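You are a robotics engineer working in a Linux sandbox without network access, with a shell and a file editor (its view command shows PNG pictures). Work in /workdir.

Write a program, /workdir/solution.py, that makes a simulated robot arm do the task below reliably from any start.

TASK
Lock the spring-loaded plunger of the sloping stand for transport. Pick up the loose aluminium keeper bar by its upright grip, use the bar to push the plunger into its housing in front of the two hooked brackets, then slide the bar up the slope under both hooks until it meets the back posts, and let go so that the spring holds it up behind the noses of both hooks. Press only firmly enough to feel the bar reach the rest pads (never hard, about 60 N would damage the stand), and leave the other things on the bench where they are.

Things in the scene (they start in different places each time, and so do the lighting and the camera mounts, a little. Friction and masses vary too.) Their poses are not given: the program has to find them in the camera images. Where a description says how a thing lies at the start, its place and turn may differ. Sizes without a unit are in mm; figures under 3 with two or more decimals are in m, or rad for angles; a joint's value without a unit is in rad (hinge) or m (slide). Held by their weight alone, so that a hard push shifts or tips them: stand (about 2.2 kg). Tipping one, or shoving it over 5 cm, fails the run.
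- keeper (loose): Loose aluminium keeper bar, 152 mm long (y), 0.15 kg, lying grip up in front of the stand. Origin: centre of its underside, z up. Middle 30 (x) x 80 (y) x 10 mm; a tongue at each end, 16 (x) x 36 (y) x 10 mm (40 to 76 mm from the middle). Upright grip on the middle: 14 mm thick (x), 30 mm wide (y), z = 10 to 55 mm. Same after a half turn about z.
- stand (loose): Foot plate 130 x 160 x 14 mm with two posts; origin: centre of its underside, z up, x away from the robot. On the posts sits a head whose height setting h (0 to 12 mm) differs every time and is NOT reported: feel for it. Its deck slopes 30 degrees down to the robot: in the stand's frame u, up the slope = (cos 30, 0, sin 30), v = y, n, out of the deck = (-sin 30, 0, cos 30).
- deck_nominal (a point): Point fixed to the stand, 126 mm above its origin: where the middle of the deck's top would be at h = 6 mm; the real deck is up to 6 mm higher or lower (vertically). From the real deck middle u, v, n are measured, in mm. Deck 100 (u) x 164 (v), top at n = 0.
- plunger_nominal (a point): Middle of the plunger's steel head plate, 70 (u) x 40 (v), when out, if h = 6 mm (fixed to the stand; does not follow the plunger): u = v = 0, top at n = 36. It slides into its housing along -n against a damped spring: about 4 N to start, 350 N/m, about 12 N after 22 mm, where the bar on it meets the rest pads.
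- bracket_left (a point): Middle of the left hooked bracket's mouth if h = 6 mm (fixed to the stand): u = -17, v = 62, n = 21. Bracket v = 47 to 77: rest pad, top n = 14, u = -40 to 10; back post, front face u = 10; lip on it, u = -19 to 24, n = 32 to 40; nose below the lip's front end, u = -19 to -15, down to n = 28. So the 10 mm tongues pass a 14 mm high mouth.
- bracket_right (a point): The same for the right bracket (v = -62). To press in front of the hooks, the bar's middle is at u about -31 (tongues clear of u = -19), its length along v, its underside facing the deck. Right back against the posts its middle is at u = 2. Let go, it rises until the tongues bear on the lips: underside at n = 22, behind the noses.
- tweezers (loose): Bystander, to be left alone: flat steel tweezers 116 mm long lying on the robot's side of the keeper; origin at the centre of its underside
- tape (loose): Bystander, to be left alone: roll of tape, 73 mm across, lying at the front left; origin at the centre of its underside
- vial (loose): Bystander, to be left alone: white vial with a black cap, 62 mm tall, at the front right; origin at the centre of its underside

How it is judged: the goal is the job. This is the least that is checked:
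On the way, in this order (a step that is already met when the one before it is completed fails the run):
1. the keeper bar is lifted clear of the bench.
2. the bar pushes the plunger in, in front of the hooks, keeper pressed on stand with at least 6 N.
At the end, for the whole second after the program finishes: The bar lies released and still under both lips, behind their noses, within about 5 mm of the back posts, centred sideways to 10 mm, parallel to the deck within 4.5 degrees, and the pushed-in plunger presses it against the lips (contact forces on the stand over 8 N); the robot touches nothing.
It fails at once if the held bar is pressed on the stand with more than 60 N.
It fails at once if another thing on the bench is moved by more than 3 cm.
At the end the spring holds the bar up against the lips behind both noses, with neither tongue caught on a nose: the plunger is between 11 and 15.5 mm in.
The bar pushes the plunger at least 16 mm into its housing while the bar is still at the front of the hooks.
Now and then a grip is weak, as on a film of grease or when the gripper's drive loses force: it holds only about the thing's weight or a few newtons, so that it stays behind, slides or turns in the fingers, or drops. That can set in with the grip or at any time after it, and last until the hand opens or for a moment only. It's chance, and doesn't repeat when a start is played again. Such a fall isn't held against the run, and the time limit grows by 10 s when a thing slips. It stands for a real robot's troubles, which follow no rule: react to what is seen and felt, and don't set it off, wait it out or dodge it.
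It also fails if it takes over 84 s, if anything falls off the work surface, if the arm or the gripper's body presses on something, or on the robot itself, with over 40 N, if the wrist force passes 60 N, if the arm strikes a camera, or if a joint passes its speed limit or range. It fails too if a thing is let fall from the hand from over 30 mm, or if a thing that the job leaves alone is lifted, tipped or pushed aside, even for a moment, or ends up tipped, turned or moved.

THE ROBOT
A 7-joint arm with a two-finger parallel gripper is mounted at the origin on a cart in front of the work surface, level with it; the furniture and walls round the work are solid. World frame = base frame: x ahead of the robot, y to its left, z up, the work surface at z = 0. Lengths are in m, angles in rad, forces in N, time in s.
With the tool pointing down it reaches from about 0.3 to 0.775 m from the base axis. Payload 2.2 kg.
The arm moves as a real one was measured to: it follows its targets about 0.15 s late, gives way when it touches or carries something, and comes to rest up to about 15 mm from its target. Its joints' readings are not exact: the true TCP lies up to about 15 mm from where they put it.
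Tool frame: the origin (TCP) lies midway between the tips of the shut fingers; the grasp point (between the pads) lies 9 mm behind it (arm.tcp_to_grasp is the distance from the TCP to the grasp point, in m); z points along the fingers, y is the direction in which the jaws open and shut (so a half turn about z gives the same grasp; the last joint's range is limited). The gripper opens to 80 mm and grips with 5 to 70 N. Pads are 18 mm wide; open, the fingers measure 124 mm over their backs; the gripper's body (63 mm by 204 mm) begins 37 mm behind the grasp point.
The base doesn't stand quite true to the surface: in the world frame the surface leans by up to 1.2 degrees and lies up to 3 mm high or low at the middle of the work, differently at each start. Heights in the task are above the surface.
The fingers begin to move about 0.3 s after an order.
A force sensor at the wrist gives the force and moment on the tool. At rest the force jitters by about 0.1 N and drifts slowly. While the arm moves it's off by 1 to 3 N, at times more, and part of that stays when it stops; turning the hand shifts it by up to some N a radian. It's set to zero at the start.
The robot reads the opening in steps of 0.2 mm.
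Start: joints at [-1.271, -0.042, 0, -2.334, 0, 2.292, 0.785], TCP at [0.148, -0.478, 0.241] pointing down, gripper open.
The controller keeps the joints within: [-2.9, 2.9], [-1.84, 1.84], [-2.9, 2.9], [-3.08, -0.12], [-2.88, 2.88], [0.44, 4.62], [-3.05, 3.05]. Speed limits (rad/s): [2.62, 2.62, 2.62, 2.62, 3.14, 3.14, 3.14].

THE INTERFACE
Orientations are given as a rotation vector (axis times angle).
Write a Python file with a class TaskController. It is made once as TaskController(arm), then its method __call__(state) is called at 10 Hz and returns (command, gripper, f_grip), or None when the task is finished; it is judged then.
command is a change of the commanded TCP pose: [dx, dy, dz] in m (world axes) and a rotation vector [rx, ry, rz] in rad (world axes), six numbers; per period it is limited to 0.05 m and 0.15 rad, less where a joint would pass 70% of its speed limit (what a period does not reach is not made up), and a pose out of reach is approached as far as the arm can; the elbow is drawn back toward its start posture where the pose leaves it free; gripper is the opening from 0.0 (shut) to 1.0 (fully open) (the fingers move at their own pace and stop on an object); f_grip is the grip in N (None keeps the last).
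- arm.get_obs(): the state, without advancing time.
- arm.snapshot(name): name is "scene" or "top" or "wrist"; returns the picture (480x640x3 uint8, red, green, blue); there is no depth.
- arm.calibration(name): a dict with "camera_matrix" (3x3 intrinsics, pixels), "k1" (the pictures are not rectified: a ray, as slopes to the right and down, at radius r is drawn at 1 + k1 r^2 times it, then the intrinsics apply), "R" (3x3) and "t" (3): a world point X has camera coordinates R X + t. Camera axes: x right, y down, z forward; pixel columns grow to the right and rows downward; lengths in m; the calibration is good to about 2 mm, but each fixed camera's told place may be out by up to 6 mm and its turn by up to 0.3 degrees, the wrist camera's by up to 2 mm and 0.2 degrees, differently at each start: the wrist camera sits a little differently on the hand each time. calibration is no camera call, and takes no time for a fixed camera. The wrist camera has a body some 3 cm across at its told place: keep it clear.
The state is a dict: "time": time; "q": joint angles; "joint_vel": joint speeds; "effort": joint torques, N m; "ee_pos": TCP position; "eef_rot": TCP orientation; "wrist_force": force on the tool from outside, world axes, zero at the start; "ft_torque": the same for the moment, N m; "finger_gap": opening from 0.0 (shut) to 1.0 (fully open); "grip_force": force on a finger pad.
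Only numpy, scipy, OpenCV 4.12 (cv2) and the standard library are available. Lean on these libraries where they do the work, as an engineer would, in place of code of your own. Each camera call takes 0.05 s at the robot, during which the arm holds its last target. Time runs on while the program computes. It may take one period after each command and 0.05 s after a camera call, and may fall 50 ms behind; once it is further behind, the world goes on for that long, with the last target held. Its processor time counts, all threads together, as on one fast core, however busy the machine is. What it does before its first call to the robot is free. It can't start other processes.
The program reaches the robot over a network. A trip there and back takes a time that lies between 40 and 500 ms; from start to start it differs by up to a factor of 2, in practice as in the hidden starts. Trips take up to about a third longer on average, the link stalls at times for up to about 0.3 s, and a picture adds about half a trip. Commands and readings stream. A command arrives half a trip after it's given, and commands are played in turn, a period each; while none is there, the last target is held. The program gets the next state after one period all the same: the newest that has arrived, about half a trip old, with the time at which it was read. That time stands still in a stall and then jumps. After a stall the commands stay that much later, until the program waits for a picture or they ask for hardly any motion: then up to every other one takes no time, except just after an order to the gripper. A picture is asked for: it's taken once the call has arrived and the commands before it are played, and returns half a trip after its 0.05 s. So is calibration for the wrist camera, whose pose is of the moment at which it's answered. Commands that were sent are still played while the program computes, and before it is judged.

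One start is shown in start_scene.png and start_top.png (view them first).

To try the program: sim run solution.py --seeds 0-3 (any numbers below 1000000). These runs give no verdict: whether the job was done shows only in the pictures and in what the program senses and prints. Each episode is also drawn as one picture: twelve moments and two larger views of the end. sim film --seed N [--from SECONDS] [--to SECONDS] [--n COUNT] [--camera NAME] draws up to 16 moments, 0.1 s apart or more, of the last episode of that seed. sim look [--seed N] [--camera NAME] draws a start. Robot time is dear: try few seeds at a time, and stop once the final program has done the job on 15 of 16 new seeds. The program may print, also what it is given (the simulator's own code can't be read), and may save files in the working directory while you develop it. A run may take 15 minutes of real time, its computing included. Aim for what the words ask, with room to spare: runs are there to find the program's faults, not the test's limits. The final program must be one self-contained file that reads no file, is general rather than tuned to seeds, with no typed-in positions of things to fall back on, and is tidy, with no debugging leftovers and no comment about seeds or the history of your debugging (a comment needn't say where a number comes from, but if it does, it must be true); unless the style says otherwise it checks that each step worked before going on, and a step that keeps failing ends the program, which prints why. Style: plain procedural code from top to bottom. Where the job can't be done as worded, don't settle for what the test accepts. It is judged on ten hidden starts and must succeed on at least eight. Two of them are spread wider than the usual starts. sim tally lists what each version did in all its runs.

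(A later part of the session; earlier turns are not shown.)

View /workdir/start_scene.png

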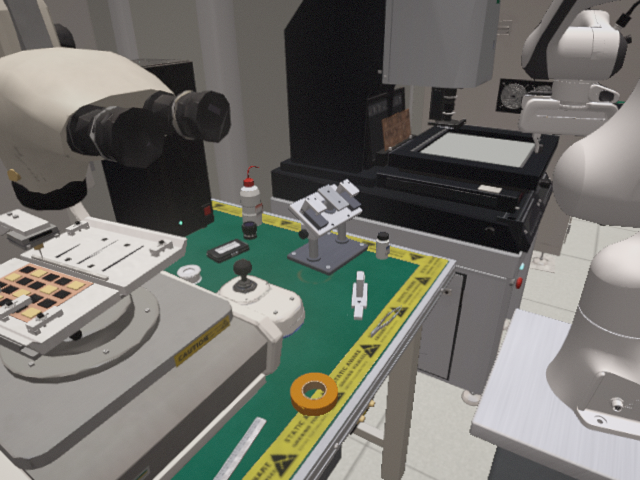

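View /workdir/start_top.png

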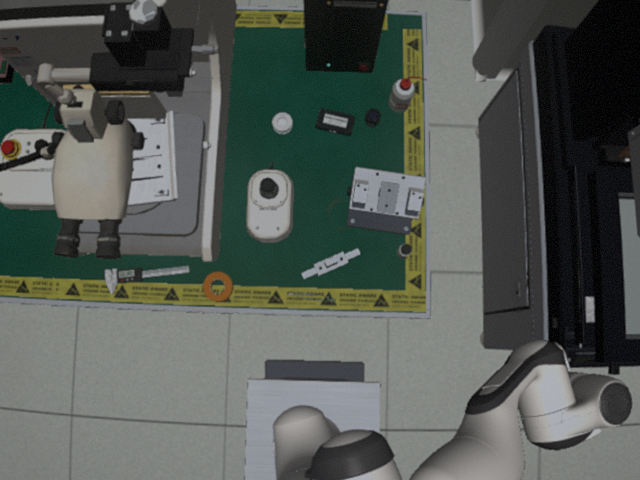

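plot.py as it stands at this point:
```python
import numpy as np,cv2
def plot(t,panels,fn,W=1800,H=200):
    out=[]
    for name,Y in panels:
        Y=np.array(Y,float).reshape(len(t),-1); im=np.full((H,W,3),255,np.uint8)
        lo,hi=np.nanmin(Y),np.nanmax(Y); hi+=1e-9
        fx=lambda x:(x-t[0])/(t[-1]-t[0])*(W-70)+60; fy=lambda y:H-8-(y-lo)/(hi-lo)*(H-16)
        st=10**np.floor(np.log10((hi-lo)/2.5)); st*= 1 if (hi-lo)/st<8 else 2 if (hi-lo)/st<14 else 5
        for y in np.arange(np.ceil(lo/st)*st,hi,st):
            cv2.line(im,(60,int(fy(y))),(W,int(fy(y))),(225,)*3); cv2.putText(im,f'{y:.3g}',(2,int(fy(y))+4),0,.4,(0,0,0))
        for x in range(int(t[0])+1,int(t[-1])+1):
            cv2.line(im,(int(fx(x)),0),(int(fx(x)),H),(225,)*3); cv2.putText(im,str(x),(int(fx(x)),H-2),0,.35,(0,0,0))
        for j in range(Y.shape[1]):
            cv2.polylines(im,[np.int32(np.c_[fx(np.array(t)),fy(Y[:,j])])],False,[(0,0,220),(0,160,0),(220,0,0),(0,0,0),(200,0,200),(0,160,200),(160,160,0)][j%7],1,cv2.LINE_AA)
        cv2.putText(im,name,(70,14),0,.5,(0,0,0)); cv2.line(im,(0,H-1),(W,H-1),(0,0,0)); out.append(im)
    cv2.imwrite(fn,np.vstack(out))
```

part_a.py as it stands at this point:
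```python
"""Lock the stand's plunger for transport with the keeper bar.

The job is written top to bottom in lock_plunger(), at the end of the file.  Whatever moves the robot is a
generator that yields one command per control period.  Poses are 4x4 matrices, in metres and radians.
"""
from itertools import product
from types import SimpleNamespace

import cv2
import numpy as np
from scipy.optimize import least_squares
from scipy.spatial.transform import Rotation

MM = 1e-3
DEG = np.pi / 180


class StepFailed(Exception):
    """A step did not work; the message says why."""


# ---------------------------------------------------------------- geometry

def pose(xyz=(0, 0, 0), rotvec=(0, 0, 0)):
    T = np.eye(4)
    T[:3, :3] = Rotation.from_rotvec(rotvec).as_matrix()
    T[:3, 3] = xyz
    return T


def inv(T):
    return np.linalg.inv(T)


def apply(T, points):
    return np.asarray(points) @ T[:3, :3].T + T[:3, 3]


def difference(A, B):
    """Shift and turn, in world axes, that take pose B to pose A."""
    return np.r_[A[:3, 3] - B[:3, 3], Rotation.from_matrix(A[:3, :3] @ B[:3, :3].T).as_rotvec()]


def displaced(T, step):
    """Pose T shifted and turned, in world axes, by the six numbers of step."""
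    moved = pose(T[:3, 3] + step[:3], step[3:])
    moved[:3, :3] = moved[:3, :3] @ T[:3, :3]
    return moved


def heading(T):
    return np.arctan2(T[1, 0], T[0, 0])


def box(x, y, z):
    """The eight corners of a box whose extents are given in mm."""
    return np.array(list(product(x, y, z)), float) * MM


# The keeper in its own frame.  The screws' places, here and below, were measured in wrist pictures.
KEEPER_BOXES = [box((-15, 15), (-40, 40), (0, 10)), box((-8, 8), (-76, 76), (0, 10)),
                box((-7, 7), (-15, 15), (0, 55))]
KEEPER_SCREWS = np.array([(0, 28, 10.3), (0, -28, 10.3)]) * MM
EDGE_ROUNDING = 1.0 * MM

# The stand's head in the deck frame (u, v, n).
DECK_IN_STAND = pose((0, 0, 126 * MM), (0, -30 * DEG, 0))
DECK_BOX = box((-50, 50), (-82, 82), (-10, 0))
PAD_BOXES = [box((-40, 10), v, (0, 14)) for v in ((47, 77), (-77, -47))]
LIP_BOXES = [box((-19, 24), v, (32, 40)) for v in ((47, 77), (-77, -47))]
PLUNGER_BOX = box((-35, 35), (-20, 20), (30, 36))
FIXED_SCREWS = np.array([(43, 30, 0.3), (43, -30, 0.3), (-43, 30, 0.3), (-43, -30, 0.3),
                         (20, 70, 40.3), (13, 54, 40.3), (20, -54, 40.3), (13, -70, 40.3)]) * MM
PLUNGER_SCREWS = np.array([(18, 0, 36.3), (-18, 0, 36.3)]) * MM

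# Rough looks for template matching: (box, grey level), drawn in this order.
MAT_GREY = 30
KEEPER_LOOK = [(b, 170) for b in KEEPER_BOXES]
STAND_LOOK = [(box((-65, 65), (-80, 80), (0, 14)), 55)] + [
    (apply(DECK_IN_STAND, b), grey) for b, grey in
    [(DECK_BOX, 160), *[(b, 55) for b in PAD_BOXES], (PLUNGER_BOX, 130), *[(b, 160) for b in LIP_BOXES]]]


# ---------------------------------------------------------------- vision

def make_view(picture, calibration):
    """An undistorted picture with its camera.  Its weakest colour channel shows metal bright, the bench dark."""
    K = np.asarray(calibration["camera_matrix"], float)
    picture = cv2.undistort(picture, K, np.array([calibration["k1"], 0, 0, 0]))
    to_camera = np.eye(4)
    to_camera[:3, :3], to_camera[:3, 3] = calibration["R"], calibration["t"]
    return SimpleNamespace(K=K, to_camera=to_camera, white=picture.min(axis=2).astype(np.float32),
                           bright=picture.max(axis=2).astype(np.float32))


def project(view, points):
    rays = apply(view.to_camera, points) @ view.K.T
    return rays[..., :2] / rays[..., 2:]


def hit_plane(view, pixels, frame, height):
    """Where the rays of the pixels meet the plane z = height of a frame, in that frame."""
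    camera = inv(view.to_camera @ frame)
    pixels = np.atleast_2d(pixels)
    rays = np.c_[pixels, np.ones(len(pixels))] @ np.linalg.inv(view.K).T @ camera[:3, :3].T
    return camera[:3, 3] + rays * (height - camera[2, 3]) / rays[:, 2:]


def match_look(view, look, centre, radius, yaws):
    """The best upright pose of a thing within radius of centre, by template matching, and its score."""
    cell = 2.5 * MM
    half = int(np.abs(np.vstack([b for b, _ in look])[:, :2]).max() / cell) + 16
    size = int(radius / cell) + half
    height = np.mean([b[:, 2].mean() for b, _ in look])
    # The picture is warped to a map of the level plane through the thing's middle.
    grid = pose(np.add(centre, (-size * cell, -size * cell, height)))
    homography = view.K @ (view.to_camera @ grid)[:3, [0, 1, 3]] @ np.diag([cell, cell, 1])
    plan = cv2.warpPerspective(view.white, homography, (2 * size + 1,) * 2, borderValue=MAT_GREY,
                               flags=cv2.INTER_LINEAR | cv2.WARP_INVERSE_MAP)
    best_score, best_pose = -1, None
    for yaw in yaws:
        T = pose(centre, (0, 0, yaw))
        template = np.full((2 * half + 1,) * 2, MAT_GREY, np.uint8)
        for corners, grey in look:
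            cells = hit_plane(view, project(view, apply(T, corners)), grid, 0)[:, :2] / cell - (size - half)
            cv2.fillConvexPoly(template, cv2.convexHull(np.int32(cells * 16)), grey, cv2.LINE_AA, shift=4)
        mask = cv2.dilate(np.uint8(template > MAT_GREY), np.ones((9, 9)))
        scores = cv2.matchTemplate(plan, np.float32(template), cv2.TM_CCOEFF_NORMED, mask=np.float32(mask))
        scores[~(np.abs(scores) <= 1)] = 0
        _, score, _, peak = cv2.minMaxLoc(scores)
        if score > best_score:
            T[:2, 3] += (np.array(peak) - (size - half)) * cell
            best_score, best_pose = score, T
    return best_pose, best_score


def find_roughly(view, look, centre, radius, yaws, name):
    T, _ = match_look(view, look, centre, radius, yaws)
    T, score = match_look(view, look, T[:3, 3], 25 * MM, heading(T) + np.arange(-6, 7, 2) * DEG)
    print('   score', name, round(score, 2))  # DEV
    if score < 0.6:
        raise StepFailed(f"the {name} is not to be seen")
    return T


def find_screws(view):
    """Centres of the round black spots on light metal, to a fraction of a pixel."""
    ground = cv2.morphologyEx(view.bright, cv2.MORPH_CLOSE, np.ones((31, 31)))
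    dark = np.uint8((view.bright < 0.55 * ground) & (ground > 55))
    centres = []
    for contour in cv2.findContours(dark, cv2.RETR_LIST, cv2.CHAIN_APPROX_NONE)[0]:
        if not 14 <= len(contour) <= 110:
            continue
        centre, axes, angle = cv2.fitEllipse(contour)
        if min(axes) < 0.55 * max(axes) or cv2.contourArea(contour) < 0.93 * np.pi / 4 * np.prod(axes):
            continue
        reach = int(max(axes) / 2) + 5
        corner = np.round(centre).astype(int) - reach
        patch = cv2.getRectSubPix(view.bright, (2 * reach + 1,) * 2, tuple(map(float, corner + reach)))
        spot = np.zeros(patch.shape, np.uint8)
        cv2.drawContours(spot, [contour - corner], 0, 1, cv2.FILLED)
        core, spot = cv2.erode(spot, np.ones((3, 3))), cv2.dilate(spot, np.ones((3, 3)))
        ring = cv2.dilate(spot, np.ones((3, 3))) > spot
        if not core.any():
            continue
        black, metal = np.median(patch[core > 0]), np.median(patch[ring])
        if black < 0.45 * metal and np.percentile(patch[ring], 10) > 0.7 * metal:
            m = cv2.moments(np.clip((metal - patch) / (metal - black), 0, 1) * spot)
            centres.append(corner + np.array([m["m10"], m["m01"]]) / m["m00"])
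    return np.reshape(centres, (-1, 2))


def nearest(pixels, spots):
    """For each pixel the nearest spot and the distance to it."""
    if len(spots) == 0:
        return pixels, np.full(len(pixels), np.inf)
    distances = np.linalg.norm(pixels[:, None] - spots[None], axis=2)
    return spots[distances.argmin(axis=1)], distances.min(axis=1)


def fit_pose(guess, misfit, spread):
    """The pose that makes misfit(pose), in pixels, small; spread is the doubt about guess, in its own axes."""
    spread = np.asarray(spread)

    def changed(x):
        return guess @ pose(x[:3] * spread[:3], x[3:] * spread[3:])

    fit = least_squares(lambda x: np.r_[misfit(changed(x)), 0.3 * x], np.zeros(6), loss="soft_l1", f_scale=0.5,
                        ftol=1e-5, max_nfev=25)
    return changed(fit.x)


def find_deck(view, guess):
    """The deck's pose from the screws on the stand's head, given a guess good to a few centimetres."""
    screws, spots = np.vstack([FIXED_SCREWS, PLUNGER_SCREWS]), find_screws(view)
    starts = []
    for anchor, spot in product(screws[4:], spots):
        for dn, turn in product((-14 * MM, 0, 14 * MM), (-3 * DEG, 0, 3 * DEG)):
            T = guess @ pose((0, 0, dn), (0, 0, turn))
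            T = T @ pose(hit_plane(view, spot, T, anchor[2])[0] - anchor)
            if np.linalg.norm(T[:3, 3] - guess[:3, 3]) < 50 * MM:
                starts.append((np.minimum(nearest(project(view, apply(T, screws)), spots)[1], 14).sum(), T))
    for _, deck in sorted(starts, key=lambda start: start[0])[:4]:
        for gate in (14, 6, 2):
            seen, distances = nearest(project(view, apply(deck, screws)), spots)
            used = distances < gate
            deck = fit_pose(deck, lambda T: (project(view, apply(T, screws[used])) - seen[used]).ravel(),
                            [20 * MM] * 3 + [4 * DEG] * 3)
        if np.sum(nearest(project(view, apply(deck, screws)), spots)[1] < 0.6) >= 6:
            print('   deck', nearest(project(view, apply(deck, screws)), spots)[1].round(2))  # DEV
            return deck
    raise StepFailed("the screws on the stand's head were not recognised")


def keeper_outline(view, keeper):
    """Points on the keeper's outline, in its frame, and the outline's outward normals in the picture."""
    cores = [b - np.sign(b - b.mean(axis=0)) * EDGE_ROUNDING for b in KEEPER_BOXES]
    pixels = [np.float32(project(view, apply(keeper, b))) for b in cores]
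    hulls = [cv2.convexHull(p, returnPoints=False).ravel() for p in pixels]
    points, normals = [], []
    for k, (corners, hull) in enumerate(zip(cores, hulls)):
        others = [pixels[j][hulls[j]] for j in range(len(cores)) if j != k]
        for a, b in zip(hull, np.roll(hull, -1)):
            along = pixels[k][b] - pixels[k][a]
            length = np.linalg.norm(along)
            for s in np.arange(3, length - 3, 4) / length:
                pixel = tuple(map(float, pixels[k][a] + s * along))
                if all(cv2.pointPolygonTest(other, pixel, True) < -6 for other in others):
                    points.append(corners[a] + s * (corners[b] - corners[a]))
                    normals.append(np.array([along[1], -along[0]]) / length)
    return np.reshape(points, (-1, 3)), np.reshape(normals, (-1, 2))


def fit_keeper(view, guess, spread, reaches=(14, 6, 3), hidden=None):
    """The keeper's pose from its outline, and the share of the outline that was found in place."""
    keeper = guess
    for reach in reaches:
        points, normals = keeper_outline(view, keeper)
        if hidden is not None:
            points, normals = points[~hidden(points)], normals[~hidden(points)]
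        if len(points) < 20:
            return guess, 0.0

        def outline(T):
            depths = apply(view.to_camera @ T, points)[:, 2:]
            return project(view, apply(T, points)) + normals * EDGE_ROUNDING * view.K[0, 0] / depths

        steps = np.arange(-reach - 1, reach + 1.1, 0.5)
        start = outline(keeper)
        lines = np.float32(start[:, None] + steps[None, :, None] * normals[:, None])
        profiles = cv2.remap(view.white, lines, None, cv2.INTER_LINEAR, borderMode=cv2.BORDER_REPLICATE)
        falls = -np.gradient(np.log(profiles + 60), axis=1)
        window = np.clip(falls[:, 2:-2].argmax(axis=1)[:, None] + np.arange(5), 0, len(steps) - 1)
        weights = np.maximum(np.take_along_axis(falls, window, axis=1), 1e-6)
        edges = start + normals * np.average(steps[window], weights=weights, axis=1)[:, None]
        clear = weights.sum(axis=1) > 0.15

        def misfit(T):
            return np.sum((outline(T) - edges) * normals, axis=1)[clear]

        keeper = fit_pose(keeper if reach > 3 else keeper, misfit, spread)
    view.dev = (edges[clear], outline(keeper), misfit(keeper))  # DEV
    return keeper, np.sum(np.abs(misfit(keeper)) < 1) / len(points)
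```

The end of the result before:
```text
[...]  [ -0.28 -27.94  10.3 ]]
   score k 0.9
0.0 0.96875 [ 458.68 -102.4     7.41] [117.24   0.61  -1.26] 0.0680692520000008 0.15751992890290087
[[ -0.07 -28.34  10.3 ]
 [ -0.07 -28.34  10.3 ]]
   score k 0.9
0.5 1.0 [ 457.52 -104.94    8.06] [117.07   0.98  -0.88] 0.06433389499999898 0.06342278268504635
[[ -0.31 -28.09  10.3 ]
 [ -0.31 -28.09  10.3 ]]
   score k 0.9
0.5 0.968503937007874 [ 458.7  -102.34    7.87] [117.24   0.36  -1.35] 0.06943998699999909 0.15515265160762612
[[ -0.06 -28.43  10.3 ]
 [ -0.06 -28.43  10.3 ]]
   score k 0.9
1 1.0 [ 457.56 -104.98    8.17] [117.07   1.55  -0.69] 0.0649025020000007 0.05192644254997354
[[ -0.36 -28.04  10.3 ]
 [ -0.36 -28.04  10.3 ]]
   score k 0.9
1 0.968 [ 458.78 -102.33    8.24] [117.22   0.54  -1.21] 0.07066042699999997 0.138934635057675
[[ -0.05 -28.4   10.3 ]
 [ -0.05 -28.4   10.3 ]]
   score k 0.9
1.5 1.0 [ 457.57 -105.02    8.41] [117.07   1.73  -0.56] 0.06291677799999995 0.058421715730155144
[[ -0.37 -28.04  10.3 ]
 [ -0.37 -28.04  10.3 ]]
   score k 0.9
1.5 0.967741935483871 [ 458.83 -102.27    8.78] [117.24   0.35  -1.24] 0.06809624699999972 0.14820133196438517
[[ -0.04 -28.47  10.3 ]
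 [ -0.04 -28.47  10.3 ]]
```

```bash
cd /workdir; cat > t2.py <<'E'
import pickle
from part_a import *
np.set_printoptions(precision=3,suppress=True,linewidth=200)
D=pickle.load(open('d/p0.pkl','rb'))
vt,vs=make_view(*D['top']),make_view(*D['scene'])
out=[]
for v,n in((vt,'top'),(vs,'scene')):
    im=cv2.undistort(D[n][0],v.K,np.array([D[n][1]['k1'],0,0,0]))[...,::-1]
    out.append(cv2.resize(im[140:340,200:440],None,fx=4,fy=4,interpolation=cv2.INTER_CUBIC))
    ys,xs=np.where(v.bright[150:300,220:300]<30)
for z in np.arange(0,.13,.02):
    p=hit_plane(vt,np.array([280.,196]),np.eye(4),z); q=project(vs,p)[0]; print(p,q)
    cv2.circle(out[1],tuple(np.int32((q-(200,140))*4)),3,(0,0,255),-1)
cv2.circle(out[0],(320,224),3,(0,0,255),-1)
cv2.imwrite('m.png',np.hstack(out))
E
python3 t2.py
```

View /workdir/m.png

```text
[[0.625 0.128 0.   ]] [221.768 307.109]
[[0.62  0.126 0.02 ]] [222.897 298.986]
[[0.615 0.124 0.04 ]] [224.053 290.658]
[[0.61  0.123 0.06 ]] [225.239 282.117]
[[0.605 0.121 0.08 ]] [226.456 273.356]
[[0.6   0.119 0.1  ]] [227.704 264.365]
[[0.596 0.117 0.12 ]] [228.986 255.136]
```

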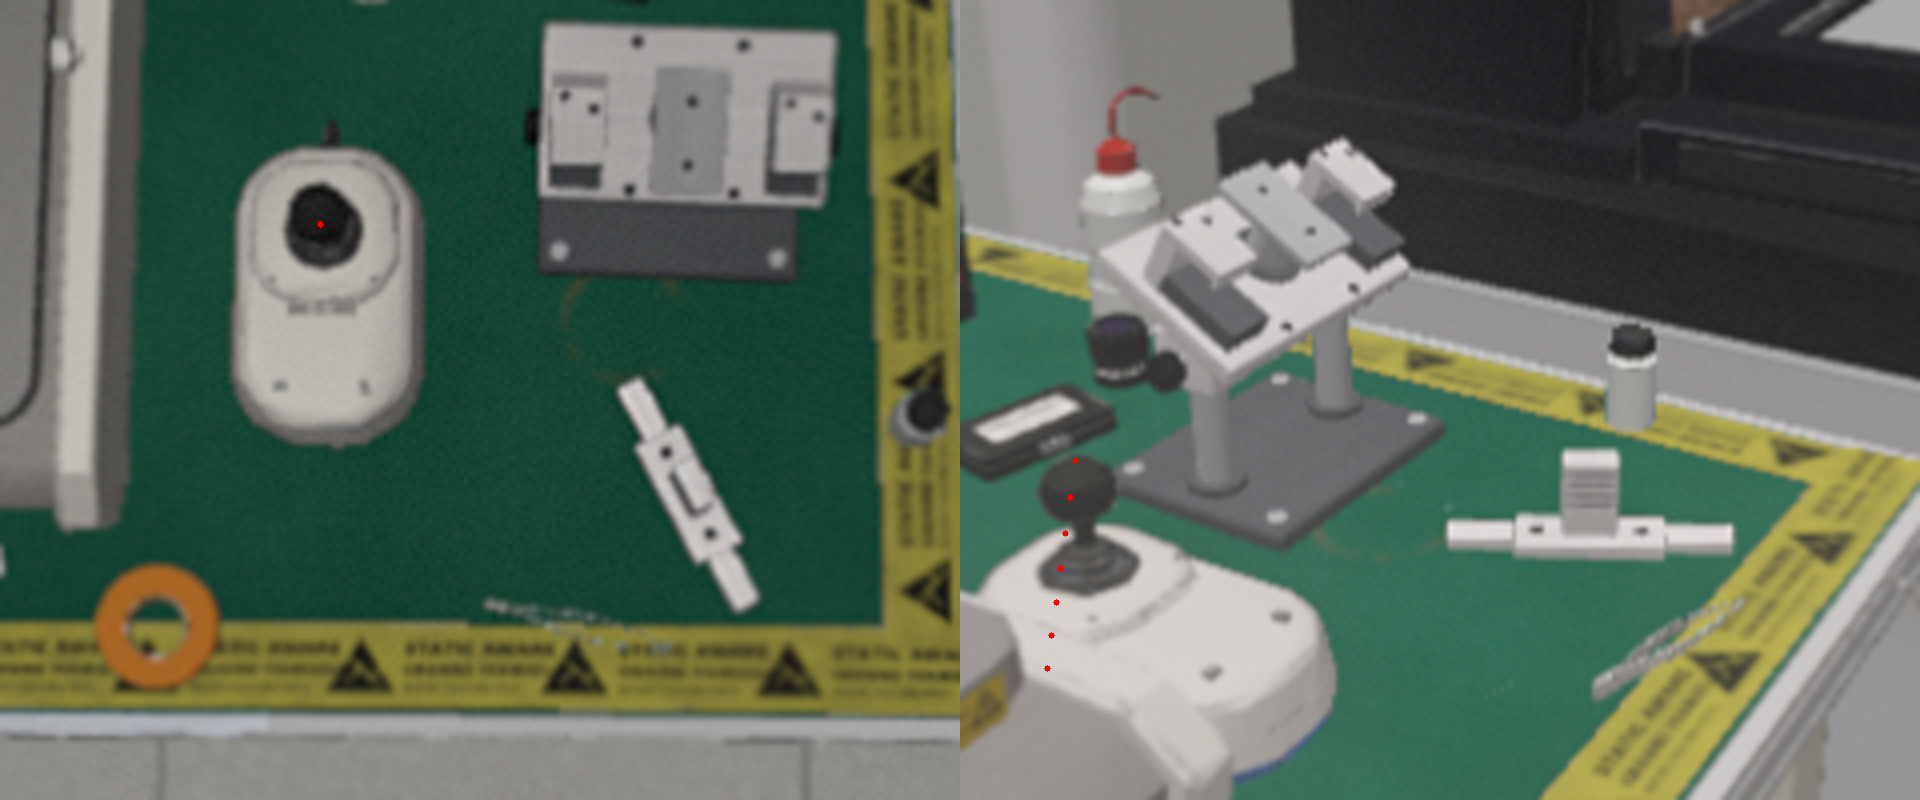

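```bash
cd /workdir; sed -i 's/keeper = fit_pose(keeper if reach > 3 else keeper, misfit, spread)/keeper = fit_pose(guess, misfit, spread)/' part_a.py
cat >> part_a.py <<'E'


def find_knobs(view):
    """Bench positions of round black things, such as knobs and caps, which may stand as high as the hand."""
    black = np.uint8(cv2.blur(view.bright, (3, 3)) < 0.2 * np.percentile(view.bright, 95))
    black = cv2.morphologyEx(black, cv2.MORPH_OPEN, cv2.getStructuringElement(cv2.MORPH_ELLIPSE, (11, 11)))
    _, _, stats, centres = cv2.connectedComponentsWithStats(black)
    return hit_plane(view, centres[stats[:, cv2.CC_STAT_AREA] < 700], np.eye(4), 90 * MM)
E
cat > part_b.py <<'E'


# ---------------------------------------------------------------- motion

PERIOD = 0.1
FULL_OPENING = 80 * MM
GRIP_FORCE = 70


def connect(arm):
    """What the program knows of the robot, and what it asks of it."""
    before = arm.get_obs()["time"]
    calibration = arm.calibration("wrist")
    state = arm.get_obs()
    hand = pose(state["ee_pos"], state["eef_rot"])
    to_camera = np.eye(4)
    to_camera[:3, :3], to_camera[:3, 3] = calibration["R"], calibration["t"]
    robot = SimpleNamespace(arm=arm, wrist_calibration=calibration, hand_to_camera=to_camera @ hand,
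                            lag=0.25 + np.clip(state["time"] - before, 0.1, 0.6),
                            goal=hand, sent=hand, past_goals=[hand], bias=np.zeros(6), push=np.zeros(6),
                            opening=FULL_OPENING, force_zero=np.zeros(3), holding=False)
    robot.log, robot.pics, robot.notes = [], [], {}  # DEV
    print('lag', robot.lag)  # DEV
    read(robot, state)
    return robot


def read(robot, state):
    robot.time = state["time"]
    robot.hand = pose(state["ee_pos"], state["eef_rot"])
    robot.force = state["wrist_force"] - robot.force_zero
    robot.gap = state["finger_gap"] * FULL_OPENING
    robot.state = state  # DEV


def zero_force(robot):
    robot.force_zero = robot.force_zero + robot.force
    robot.force = np.zeros(3)


def tick(robot, steer=None):
    """One control period.  The arm is soft and its joints stick, so it is sent to goal + bias + push.

    The bias integrates the tracking error, after the 6x6 matrix steer has picked the axes to correct.
    """
    robot.past_goals = (robot.past_goals + [robot.goal])[-round(robot.lag / PERIOD):]
    if steer is not None:
        robot.bias += 0.9 * PERIOD / robot.lag * steer @ difference(robot.past_goals[0], robot.hand)
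        robot.bias = np.clip(robot.bias, [-30 * MM] * 3 + [-6 * DEG] * 3, [30 * MM] * 3 + [6 * DEG] * 3)
    step = difference(displaced(robot.goal, robot.bias + robot.push), robot.sent)
    step /= max(1, np.linalg.norm(step[:3]) / 0.045, np.linalg.norm(step[3:]) / 0.14)
    robot.sent = displaced(robot.sent, step)
    robot.log.append((robot.state, robot.goal, robot.sent, robot.bias.copy(), robot.push.copy(), robot.force))  # DEV
    read(robot, (yield step, robot.opening / FULL_OPENING, GRIP_FORCE))
    if robot.holding and robot.gap < 8 * MM:
        raise StepFailed("the keeper slipped out of the fingers")


def wait(robot, seconds, steer=None):
    for _ in range(round(seconds / PERIOD)):
        yield from tick(robot, steer)


def move(robot, goal, speed=0.25, steer=None, max_force=15):
    """Straight to the goal with a soft start and stop, turning the way that the last joint's range allows."""
    start = robot.goal
    turn = wrist_angle(goal) - wrist_angle(start)
    rest = difference(goal, displaced(start, np.array([0, 0, 0, 0, 0, turn])))
    seconds = max(np.linalg.norm(rest[:3]) / speed, abs(turn) / 0.9, np.linalg.norm(rest[3:]) / 0.25, 0.5)
    for s in np.linspace(0, 1, round(seconds / PERIOD) + 1)[1:]:
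        s = s * s * (3 - 2 * s)
        robot.goal = displaced(displaced(start, np.array([0, 0, 0, 0, 0, s * turn])), s * rest)
        yield from tick(robot, steer)
        if np.linalg.norm(robot.force) > max_force:
            raise StepFailed("the hand met something on its way")


def wrist_angle(hand):
    """The hand's heading, between -120 and 240 degrees: the last joint cannot turn it across that cut."""
    return (heading(hand) + 120 * DEG) % (2 * np.pi) - 120 * DEG


def settle(robot, tolerance, seconds=3.0):
    """Correct the hand's pose until it is within tolerance (six numbers, in the hand's axes) or time is up."""
    to_hand = np.kron(np.eye(2), robot.goal[:3, :3].T)
    for _ in range(round(seconds / PERIOD)):
        yield from tick(robot, ALL_AXES)
        error = to_hand @ difference(robot.goal, robot.hand)
        if np.all(np.abs(error) < tolerance):
            break
    print(f'  {robot.time:.1f} settled', (error * np.r_[[1e3] * 3, [1 / DEG] * 3]).round(1))  # DEV


def axes(frame, *weights):
    """A steering matrix that weights the shifts along and the turns about a frame's axes."""
    to_world = np.kron(np.eye(2), frame[:3, :3])
    return to_world @ np.diag(weights) @ to_world.T


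ALL_AXES = np.eye(6)


def set_fingers(robot, opening):
    """Order an opening and wait for the fingers to come to rest."""
    robot.opening = opening
    yield from wait(robot, robot.lag + 0.3)
    for _ in range(20):
        gap = robot.gap
        yield from wait(robot, 0.3)
        if abs(robot.gap - gap) < 0.5 * MM:
            break


def look_from_wrist(robot):
    yield from wait(robot, 0.4)
    picture = robot.arm.snapshot("wrist")
    read(robot, robot.arm.get_obs())
    robot.past_goals = [robot.goal]
    to_camera = robot.hand_to_camera @ inv(robot.hand)
    robot.pics.append((picture, {**robot.wrist_calibration, "R": to_camera[:3, :3], "t": to_camera[:3, 3]}, robot.state))  # DEV
    return make_view(picture, {**robot.wrist_calibration, "R": to_camera[:3, :3], "t": to_camera[:3, 3]})


# ---------------------------------------------------------------- the steps

# The jaws close across the grip's thickness; the hand's x axis, and with it the camera, lies along the keeper's y.
HAND_ON_KEEPER = pose(rotvec=np.pi * np.array([1, 1, 0]) / np.sqrt(2))
GRASP_HEIGHT = 27 * MM      # of the fingertips; it keeps the gripper's body above the vial
PRESS_U = -32.5 * MM
POSTS_U = 2 * MM
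PLUNGER_N, LIPS_N, PADS_N = 36 * MM, 22 * MM, 14 * MM
# How the arm gives way, in the deck's axes, per newton with which it presses on the deck.
GIVE = np.array([0.4 * MM, 0, 1.3 * MM, 0, -0.08 * DEG, 0])


def survey(robot):
    """Rough poses of the stand and the keeper, and the places of tall knobs, from the top camera."""
    picture = robot.arm.snapshot("top")
    view = make_view(picture, robot.arm.calibration("top"))
    robot.pics.append((picture, robot.arm.calibration("top"), robot.state))  # DEV
    stand = find_roughly(view, STAND_LOOK, (0.6, 0, 0), 0.3, np.arange(-48, 49, 8) * DEG, "stand")
    keeper = find_roughly(view, KEEPER_LOOK, apply(stand, (-0.17, 0, 0)), 0.22, np.arange(0, 180, 7.5) * DEG,
                          "keeper")
    return stand, keeper, find_knobs(view)


def plan_grasp(keeper, stand, knobs):
    """The keeper's pose or its half turn, and the hand's offset from it, that keep the hand clear."""
    head = np.float32(apply(stand, box((-46, 50), (-90, 100), (0,)))[[0, 1, 3, 2], :2] / MM)
    rim = [(x, y, 0) for x in (-102, -70, 70, 102) for y in (-32, 0, 32)]
    camera = [(x, 93, 0) for x in (-15, 15)]
    options = []
    for flip, shift, twist in product((0, np.pi), np.arange(-21, 22, 7) * MM, np.array([0, -12, 12]) * DEG):
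        turned, offset = keeper @ pose(rotvec=(0, 0, flip)), pose((shift, 0, 0), (0, 0, twist))
        swing = wrist_angle(turned @ offset @ HAND_ON_KEEPER) - 60 * DEG
        outline = apply(turned @ offset, np.array(rim + camera) * MM)[:, :2] / MM
        body = cv2.convexHull(np.float32(outline[:len(rim)]))
        clearance = min([-cv2.pointPolygonTest(head, tuple(p), True) for p in outline]
                        + [-cv2.pointPolygonTest(body, tuple(map(float, p)), True) for p in head]
                        + [-cv2.pointPolygonTest(body, tuple(p[:2] / MM), True) - 20 for p in knobs])
        cost = 5 * max(0, 12 - clearance) + abs(shift) / MM + abs(twist) / DEG + 2 * abs(swing)
        if abs(swing) < 125 * DEG:
            options.append((cost, turned, offset, clearance))
    best = min(options, key=lambda option: option[0])
    print('  grasp clearance', round(best[3]), 'shift', best[2][0, 3], 'twist', round(heading(best[2]) / DEG), 'yaw', round(wrist_angle(best[1] @ HAND_ON_KEEPER) / DEG))  # DEV
    return best[1:3]


def above(keeper, height):
    """The hand's pose with its fingertips at a height over the keeper's underside."""
    return keeper @ pose((0, 0, height)) @ HAND_ON_KEEPER


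def locate_keeper(robot, rough):
    """Look closely at the keeper where it lies; returns its pose as the arm's own readings put it."""
    yield from move(robot, above(rough, 125 * MM))
    yield from wait(robot, 0.3)
    view = yield from look_from_wrist(robot)
    guess = find_roughly(view, KEEPER_LOOK, rough[:3, 3], 50 * MM, heading(rough) + np.arange(-8, 9, 8) * DEG,
                         "keeper")
    keeper, share = fit_keeper(view, guess, [10 * MM] * 3 + [1 * DEG, 0.5 * DEG, 4 * DEG])
    print(f'  {robot.time:.1f} keeper', show(keeper), 'share', round(share, 2), 'vs top', show(inv(rough) @ keeper))  # DEV
    if share < 0.6:
        raise StepFailed("the keeper is not lying grip up where it was expected")
    return keeper


def grasp(robot, keeper, offset):
    """Close the fingers on the grip; returns the keeper's pose in the hand."""
    yield from set_opening_soon(robot, min(FULL_OPENING, 50 * MM + 2 * abs(offset[0, 3])))
    zero_force(robot)
    yield from move(robot, above(keeper @ offset, 70 * MM), speed=0.08, steer=axes(keeper, 1, 1, 0, 1, 1, 1))
    yield from move(robot, above(keeper @ offset, GRASP_HEIGHT), speed=0.04, steer=axes(keeper, 1, 1, 0, 1, 1, 1),
                    max_force=7)
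    yield from wait(robot, robot.lag)
    yield from settle(robot, [1.5 * MM, 3 * MM, 1.5 * MM, 1.5 * DEG, 1 * DEG, 2 * DEG])
    yield from set_fingers(robot, 0)
    if abs(robot.gap - 14 * MM) > 2.5 * MM:
        raise StepFailed(f"the fingers closed to {robot.gap / MM:.0f} mm, not on the 14 mm grip")
    robot.holding = True
    # The jaws centre and square the grip; its height, its place along the bar and its roll stay as they were.
    _, along, height, roll, _, _ = difference(inv(keeper) @ robot.hand, HAND_ON_KEEPER)
    return inv(pose((0, along, height), (roll, 0, 0)) @ HAND_ON_KEEPER)


def set_opening_soon(robot, opening):
    robot.opening = opening
    yield from ()


def lift(robot, held):
    """Raise the keeper a little and see that it came along; returns its pose in the hand as the camera sees it."""
    yield from move(robot, displaced(robot.goal, np.array([0, 0, 25 * MM, 0, 0, 0])), speed=0.04)
    view = yield from look_from_wrist(robot)
    seen, share = fit_keeper(view, robot.hand @ held, [2 * MM, 2 * MM, 2 * MM, 0.5 * DEG, 0.3 * DEG, 0.5 * DEG],
                             hidden=lambda points: points[:, 1] < 22 * MM)
    change = difference(inv(robot.hand @ held) @ seen, np.eye(4))
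    print(f'  {robot.time:.1f} held', show(inv(held @ HAND_ON_KEEPER) if 0 else inv(held) @ inv(HAND_ON_KEEPER)), 'change', show(inv(robot.hand @ held) @ seen), 'share', round(share, 2), 'dot', nearest(project(view, apply(seen, KEEPER_SCREWS[:1])), find_screws(view)))  # DEV
    if share < 0.6 or np.linalg.norm(change[1:3]) > 3 * MM or abs(change[3]) > 2 * DEG:
        raise StepFailed("the keeper slid in the fingers as it was lifted")
    return inv(robot.hand) @ seen


def on_deck(deck, held, u, n):
    """The hand's pose that puts the middle of the keeper's underside at u, n."""
    return deck @ pose((u, 0, n)) @ inv(held)


def carry_to_stand(robot, deck, held):
    """Bring the keeper over the stand; returns the deck's pose as the arm's own readings put it."""
    hover = on_deck(deck, held, PRESS_U, 80 * MM)
    yield from move(robot, displaced(robot.goal, np.array([0, 0, hover[2, 3] + 15 * MM - robot.goal[2, 3], 0, 0, 0])),
                    speed=0.15)
    yield from move(robot, hover, speed=0.12)
    yield from wait(robot, 0.3)
    view = yield from look_from_wrist(robot)
    found = find_deck(view, deck)
    print(f'  {robot.time:.1f} deck', show(found), 'vs guess', show(inv(deck) @ found), 'dot', nearest(project(view, apply(robot.hand @ held, KEEPER_SCREWS[:1])), find_screws(view)))  # DEV
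    return found


def in_deck(robot, deck, held):
    """The keeper's place (u, v, n) by the arm's readings, and the force on it along these axes."""
    return (inv(deck) @ robot.hand @ held)[:3, 3], robot.force @ deck[:3, :3]


def push_along(deck, shift):
    return np.kron(np.eye(2), deck[:3, :3]) @ shift


def press(robot, deck, held):
    """Push the plunger in, in front of the hooks, until the rest pads are felt; returns the spring's force there."""
    sideways = axes(deck, 1, 1, 0, 1, 1, 1)
    yield from move(robot, on_deck(deck, held, PRESS_U, 48 * MM), speed=0.04, steer=sideways)
    yield from wait(robot, robot.lag, sideways)
    yield from settle(robot, [2 * MM, 1.5 * MM, 3 * MM, 1.2 * DEG, 0.5 * DEG, 1 * DEG])
    zero_force(robot)
    n, load, trace = 48 * MM, 0.0, []
    while n > -10 * MM:
        place, force = in_deck(robot, deck, held)
        trace.append((place[2], force[2]))
        stalled = [f for depth, f in trace if depth < place[2] + 0.7 * MM]
        if force[2] > max(stalled[0], 8) + 3.5 or force[2] > 25:
            break
        # The goal follows the spring down to the pads; from there on only the force grows.
        if n > PADS_N:
            n -= 12 * MM * PERIOD
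            load = min(load + 8 * PERIOD, 4 + 350 * (PLUNGER_N - n)) if n < PLUNGER_N else 0
        elif load < 22:
            load += 4 * PERIOD
        else:
            n -= 6 * MM * PERIOD
        robot.goal, robot.push = on_deck(deck, held, PRESS_U, n), push_along(deck, -GIVE * load)
        yield from tick(robot, sideways)
    else:
        raise StepFailed("the rest pads were not felt")
    print(f'  {robot.time:.1f} pads', show(inv(deck) @ robot.hand @ held), force.round(1), 'knee', round(stalled[0], 1), 'load', round(load, 1), 'n', n)  # DEV
    return stalled[0]


def check_pressed(robot, deck, held):
    view = yield from look_from_wrist(robot)
    dev_report(robot, view, deck, held)  # DEV
    return held


def slide(robot, deck, held, spring):
    """Slide the keeper lightly along the rest pads until it meets the back posts."""
    steer = axes(deck, 0, 1, 0, 1, 1, 1)
    u, _, n = (inv(deck) @ robot.goal @ held)[:3, 3]
    trace = []
    while u < POSTS_U + 25 * MM:
        place, force = in_deck(robot, deck, held)
        trace.append((place[0], -force[0]))
        stalled = [f for reached, f in trace if reached > place[0] - 0.5 * MM]
        if place[0] > POSTS_U - 3 * MM and -force[0] > stalled[0] + 1.5 or -force[0] > 10:
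            break
        u += PERIOD * (12 * MM if place[0] < POSTS_U - 12 * MM else 4 * MM)
        robot.push += push_along(deck, GIVE * (force[2] - spring - 3) * 0.5 * PERIOD / robot.lag)
        robot.goal = on_deck(deck, held, u, n)
        yield from tick(robot, steer)
    print(f'  {robot.time:.1f} posts', show(inv(deck) @ robot.hand @ held), force.round(1), 'u', u)  # DEV
    if place[0] < POSTS_U - 3 * MM:
        raise StepFailed(f"the keeper stuck {(POSTS_U - place[0]) / MM:.0f} mm short of the back posts")


def release(robot, deck, held):
    """Let the spring raise the keeper to the lips, open the fingers and draw back."""
    u = (inv(deck) @ robot.goal @ held)[0, 3]
    robot.bias += robot.push + difference(robot.goal, on_deck(deck, held, POSTS_U, PADS_N))
    start = robot.bias.copy()
    robot.push[:] = 0
    robot.goal = on_deck(deck, held, POSTS_U, PADS_N)
    for s in np.linspace(0, 1, 20):
        robot.goal = on_deck(deck, held, POSTS_U, PADS_N + s * (LIPS_N - PADS_N))
        robot.bias = (1 - s) * start + s * push_along(deck, np.array([3 * MM, 0, 0, 0, 0, 0]))
        yield from tick(robot)
    yield from wait(robot, robot.lag)
    print(f'  {robot.time:.1f} lips', show(inv(deck) @ robot.hand @ held), in_deck(robot, deck, held)[1].round(1))  # DEV
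    robot.holding = False
    yield from set_fingers(robot, 40 * MM)
    yield from move(robot, on_deck(deck, held, POSTS_U, 75 * MM), speed=0.06)


def check_locked(robot, deck):
    yield from move(robot, above(deck @ pose((0, -35 * MM, 0)), 110 * MM), speed=0.08)
    view = yield from look_from_wrist(robot)
    dev_report(robot, view, deck, None)  # DEV


def lock_plunger(arm):
    robot = connect(arm)
    DEV.robot = robot  # DEV
    stand, rough, knobs = survey(robot)
    rough, offset = plan_grasp(rough, stand, knobs)
    keeper = yield from locate_keeper(robot, rough)
    deck = displaced(stand @ DECK_IN_STAND, np.r_[keeper[:3, 3] - rough[:3, 3], 0, 0, 0])
    held = yield from grasp(robot, keeper, offset)
    held = yield from lift(robot, held)
    deck = yield from carry_to_stand(robot, deck, held)
    robot.notes.update(deck=deck, held=held)  # DEV
    spring = yield from press(robot, deck, held)
    held = yield from check_pressed(robot, deck, held)
    yield from slide(robot, deck, held, spring)
    yield from release(robot, deck, held)
    yield from check_locked(robot, deck)


class TaskController:
    def __init__(self, arm):
        self.job, self.started = lock_plunger(arm), False

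    def __call__(self, state):
        try:
            command = self.job.send(state if self.started else None)
        except StopIteration:
            return None
        except StepFailed as failure:
            print(f"Stopped: {failure}.")
            return None
        self.started = True
        return command
E
cat > part_dev.py <<'E'

import pickle, os, traceback
DEV = SimpleNamespace()
np.set_printoptions(precision=2, suppress=True, linewidth=200)
def show(T):
    return np.r_[T[:3, 3] / MM, Rotation.from_matrix(T[:3, :3]).as_euler('xyz', degrees=True)].round(1)
def dev_report(robot, view, deck, held):
    spots = find_screws(view)
    d = deck
    for gate in (10, 2):
        seen, dist = nearest(project(view, apply(d, FIXED_SCREWS)), spots); used = dist < gate
        d = fit_pose(deck, lambda T: (project(view, apply(T, FIXED_SCREWS[used])) - seen[used]).ravel(), [3 * MM] * 3 + [.5 * DEG] * 3)
    print(f'  {robot.time:.1f} REPORT deck change', show(inv(deck) @ d), 'screws', used.astype(int))
    for h in (14.3, 22.3, 34.3)[1 if held is None else 0:][:1]:
        P = hit_plane(view, spots, d, h * MM) / MM
        print('     plunger dots at n', h, P[(abs(abs(P[:, 0]) - 18) < 5) & (abs(P[:, 1]) < 15)][:, :2].round(1).tolist())
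        P = hit_plane(view, spots, d, (h + 10) * MM) / MM
        print('     keeper dots', P[(abs(P[:, 0] + 15) < 24) & (abs(abs(P[:, 1]) - 28) < 9)][:, :2].round(1).tolist())
    if held is not None:
        print('     dot in hand', nearest(project(view, apply(robot.hand @ held, KEEPER_SCREWS[:1])), spots), 'force', in_deck(robot, deck, held)[1].round(1))
_TC = TaskController
class TaskController(_TC):
    def __call__(self, state):
        try:
            r = super().__call__(state)
        except Exception:
            print(traceback.format_exc()); r = None
        if r is None:
            rb = DEV.robot; name = f'd/r_{os.urandom(2).hex()}.pkl'
            pickle.dump((rb.log, rb.pics, rb.notes), open(name, 'wb')); print('saved', name, 'end', rb.time)
        return r
E
cat > build.sh <<'E'
cat part_a.py part_b.py part_dev.py > dev.py
cat part_a.py part_b.py | grep -v '# DEV$' > solution.py
E
cat > v.py <<'E'
import sys,pickle,glob,os
from dev import *
from plot import plot
f=f'd/r_{sys.argv[1]}.pkl' if len(sys.argv)>1 and sys.argv[1]!='-' else max(glob.glob('d/r_*.pkl'),key=os.path.getmtime)
log,pics,notes=pickle.load(open(f,'rb'))
c=[p[0][...,::-1] for p in pics[1:]][-9:]
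while len(c)%3: c.append(c[0]*0)
cv2.imwrite('m2.png',np.vstack([np.hstack(c[i:i+3]) for i in range(0,len(c),3)]))
t0=float(sys.argv[2]) if len(sys.argv)>2 else 0; t1=float(sys.argv[3]) if len(sys.argv)>3 else 999
log=[l for l in log if t0<=l[0]['time']<=t1]
t=[l[0]['time'] for l in log]; deck=notes.get('deck',np.eye(4)); held=notes.get('held',inv(HAND_ON_KEEPER))
f=lambda T:np.r_[(inv(deck)@T@held)[:3,3]*1e3,Rotation.from_matrix((inv(deck)@T@held)[:3,:3]).as_euler('xyz',degrees=True)]
A=np.array([f(pose(l[0]['ee_pos'],l[0]['eef_rot'])) for l in log]);G=np.array([f(l[1]) for l in log]);S=np.array([f(l[2]) for l in log])
F=np.array([l[5]@deck[:3,:3] for l in log]); M=np.array([l[0]['ft_torque']@deck[:3,:3] for l in log])
plot(t,[(n+' act goal sent',np.c_[A[:,i],G[:,i],S[:,i]]) for i,n in enumerate('uvn')]+[('rot',A[:,3:]),('F',F),('M',M-M[0]),('gap,grip',[(l[0]['finger_gap']*80,l[0]['grip_force']) for l in log]),('q',[l[0]['q'] for l in log])],'m.png',H=170)
E
sh build.sh; sim run dev.py --seeds 0; python3 v.py - 17
```

View /workdir/m.png

View /workdir/m2.png

```text
seed 0: ran (15.4 s, 0.6 s of it while the program computed)
  peaks (forces smoothed over 0.04 s; joint_speed as a share of its limit): {'wrist_N': 3.82, 'joint_speed': 0.3}
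  printed:
    lag 0.3917
       score stand 0.94
       score keeper 0.94
      grasp clearance 68 shift 0.0 twist 0 yaw 28
       score keeper 0.91
      4.2 keeper [ 458.5 -103.5    8.1    1.1   -0.3  -62.7] share 0.97 vs top [ 5.5  0.9  8.1  1.1 -0.3 -0.7]
      6.5 settled [-1.  -0.6  1.2  0.1  0.1  1.5]
      9.6 held [ 0.   0.7 28.  -0.5  0.   0. ] change [ 0.7  1.9 -1.2 -0.6  0.1 -0.1] share 0.88 dot (array([[318.5 , 254.77]]), array([0.41]))
    Stopped: the screws on the stand's head were not recognised.
    saved d/r_779e.pkl end 13.9167
seed 0 drawn, picture: /workdir/pics/film_3_0.png
1 run
Traceback (most recent call last):
  File "/workdir/v.py", line 15, in <module>
    plot(t,[(n+' act goal sent',np.c_[A[:,i],G[:,i],S[:,i]]) for i,n in enumerate('uvn')]+[('rot',A[:,3:]),('F',F),('M',M-M[0]),('gap,grip',[(l[0]['finger_gap']*80,l[0]['grip_force']) for l in log]),('q',[l[0]['q'] for l in log])],'m.png',H=170)
                                      ~^^^^^
IndexError: too many indices for array: array is 1-dimensional, but 2 were indexed
```

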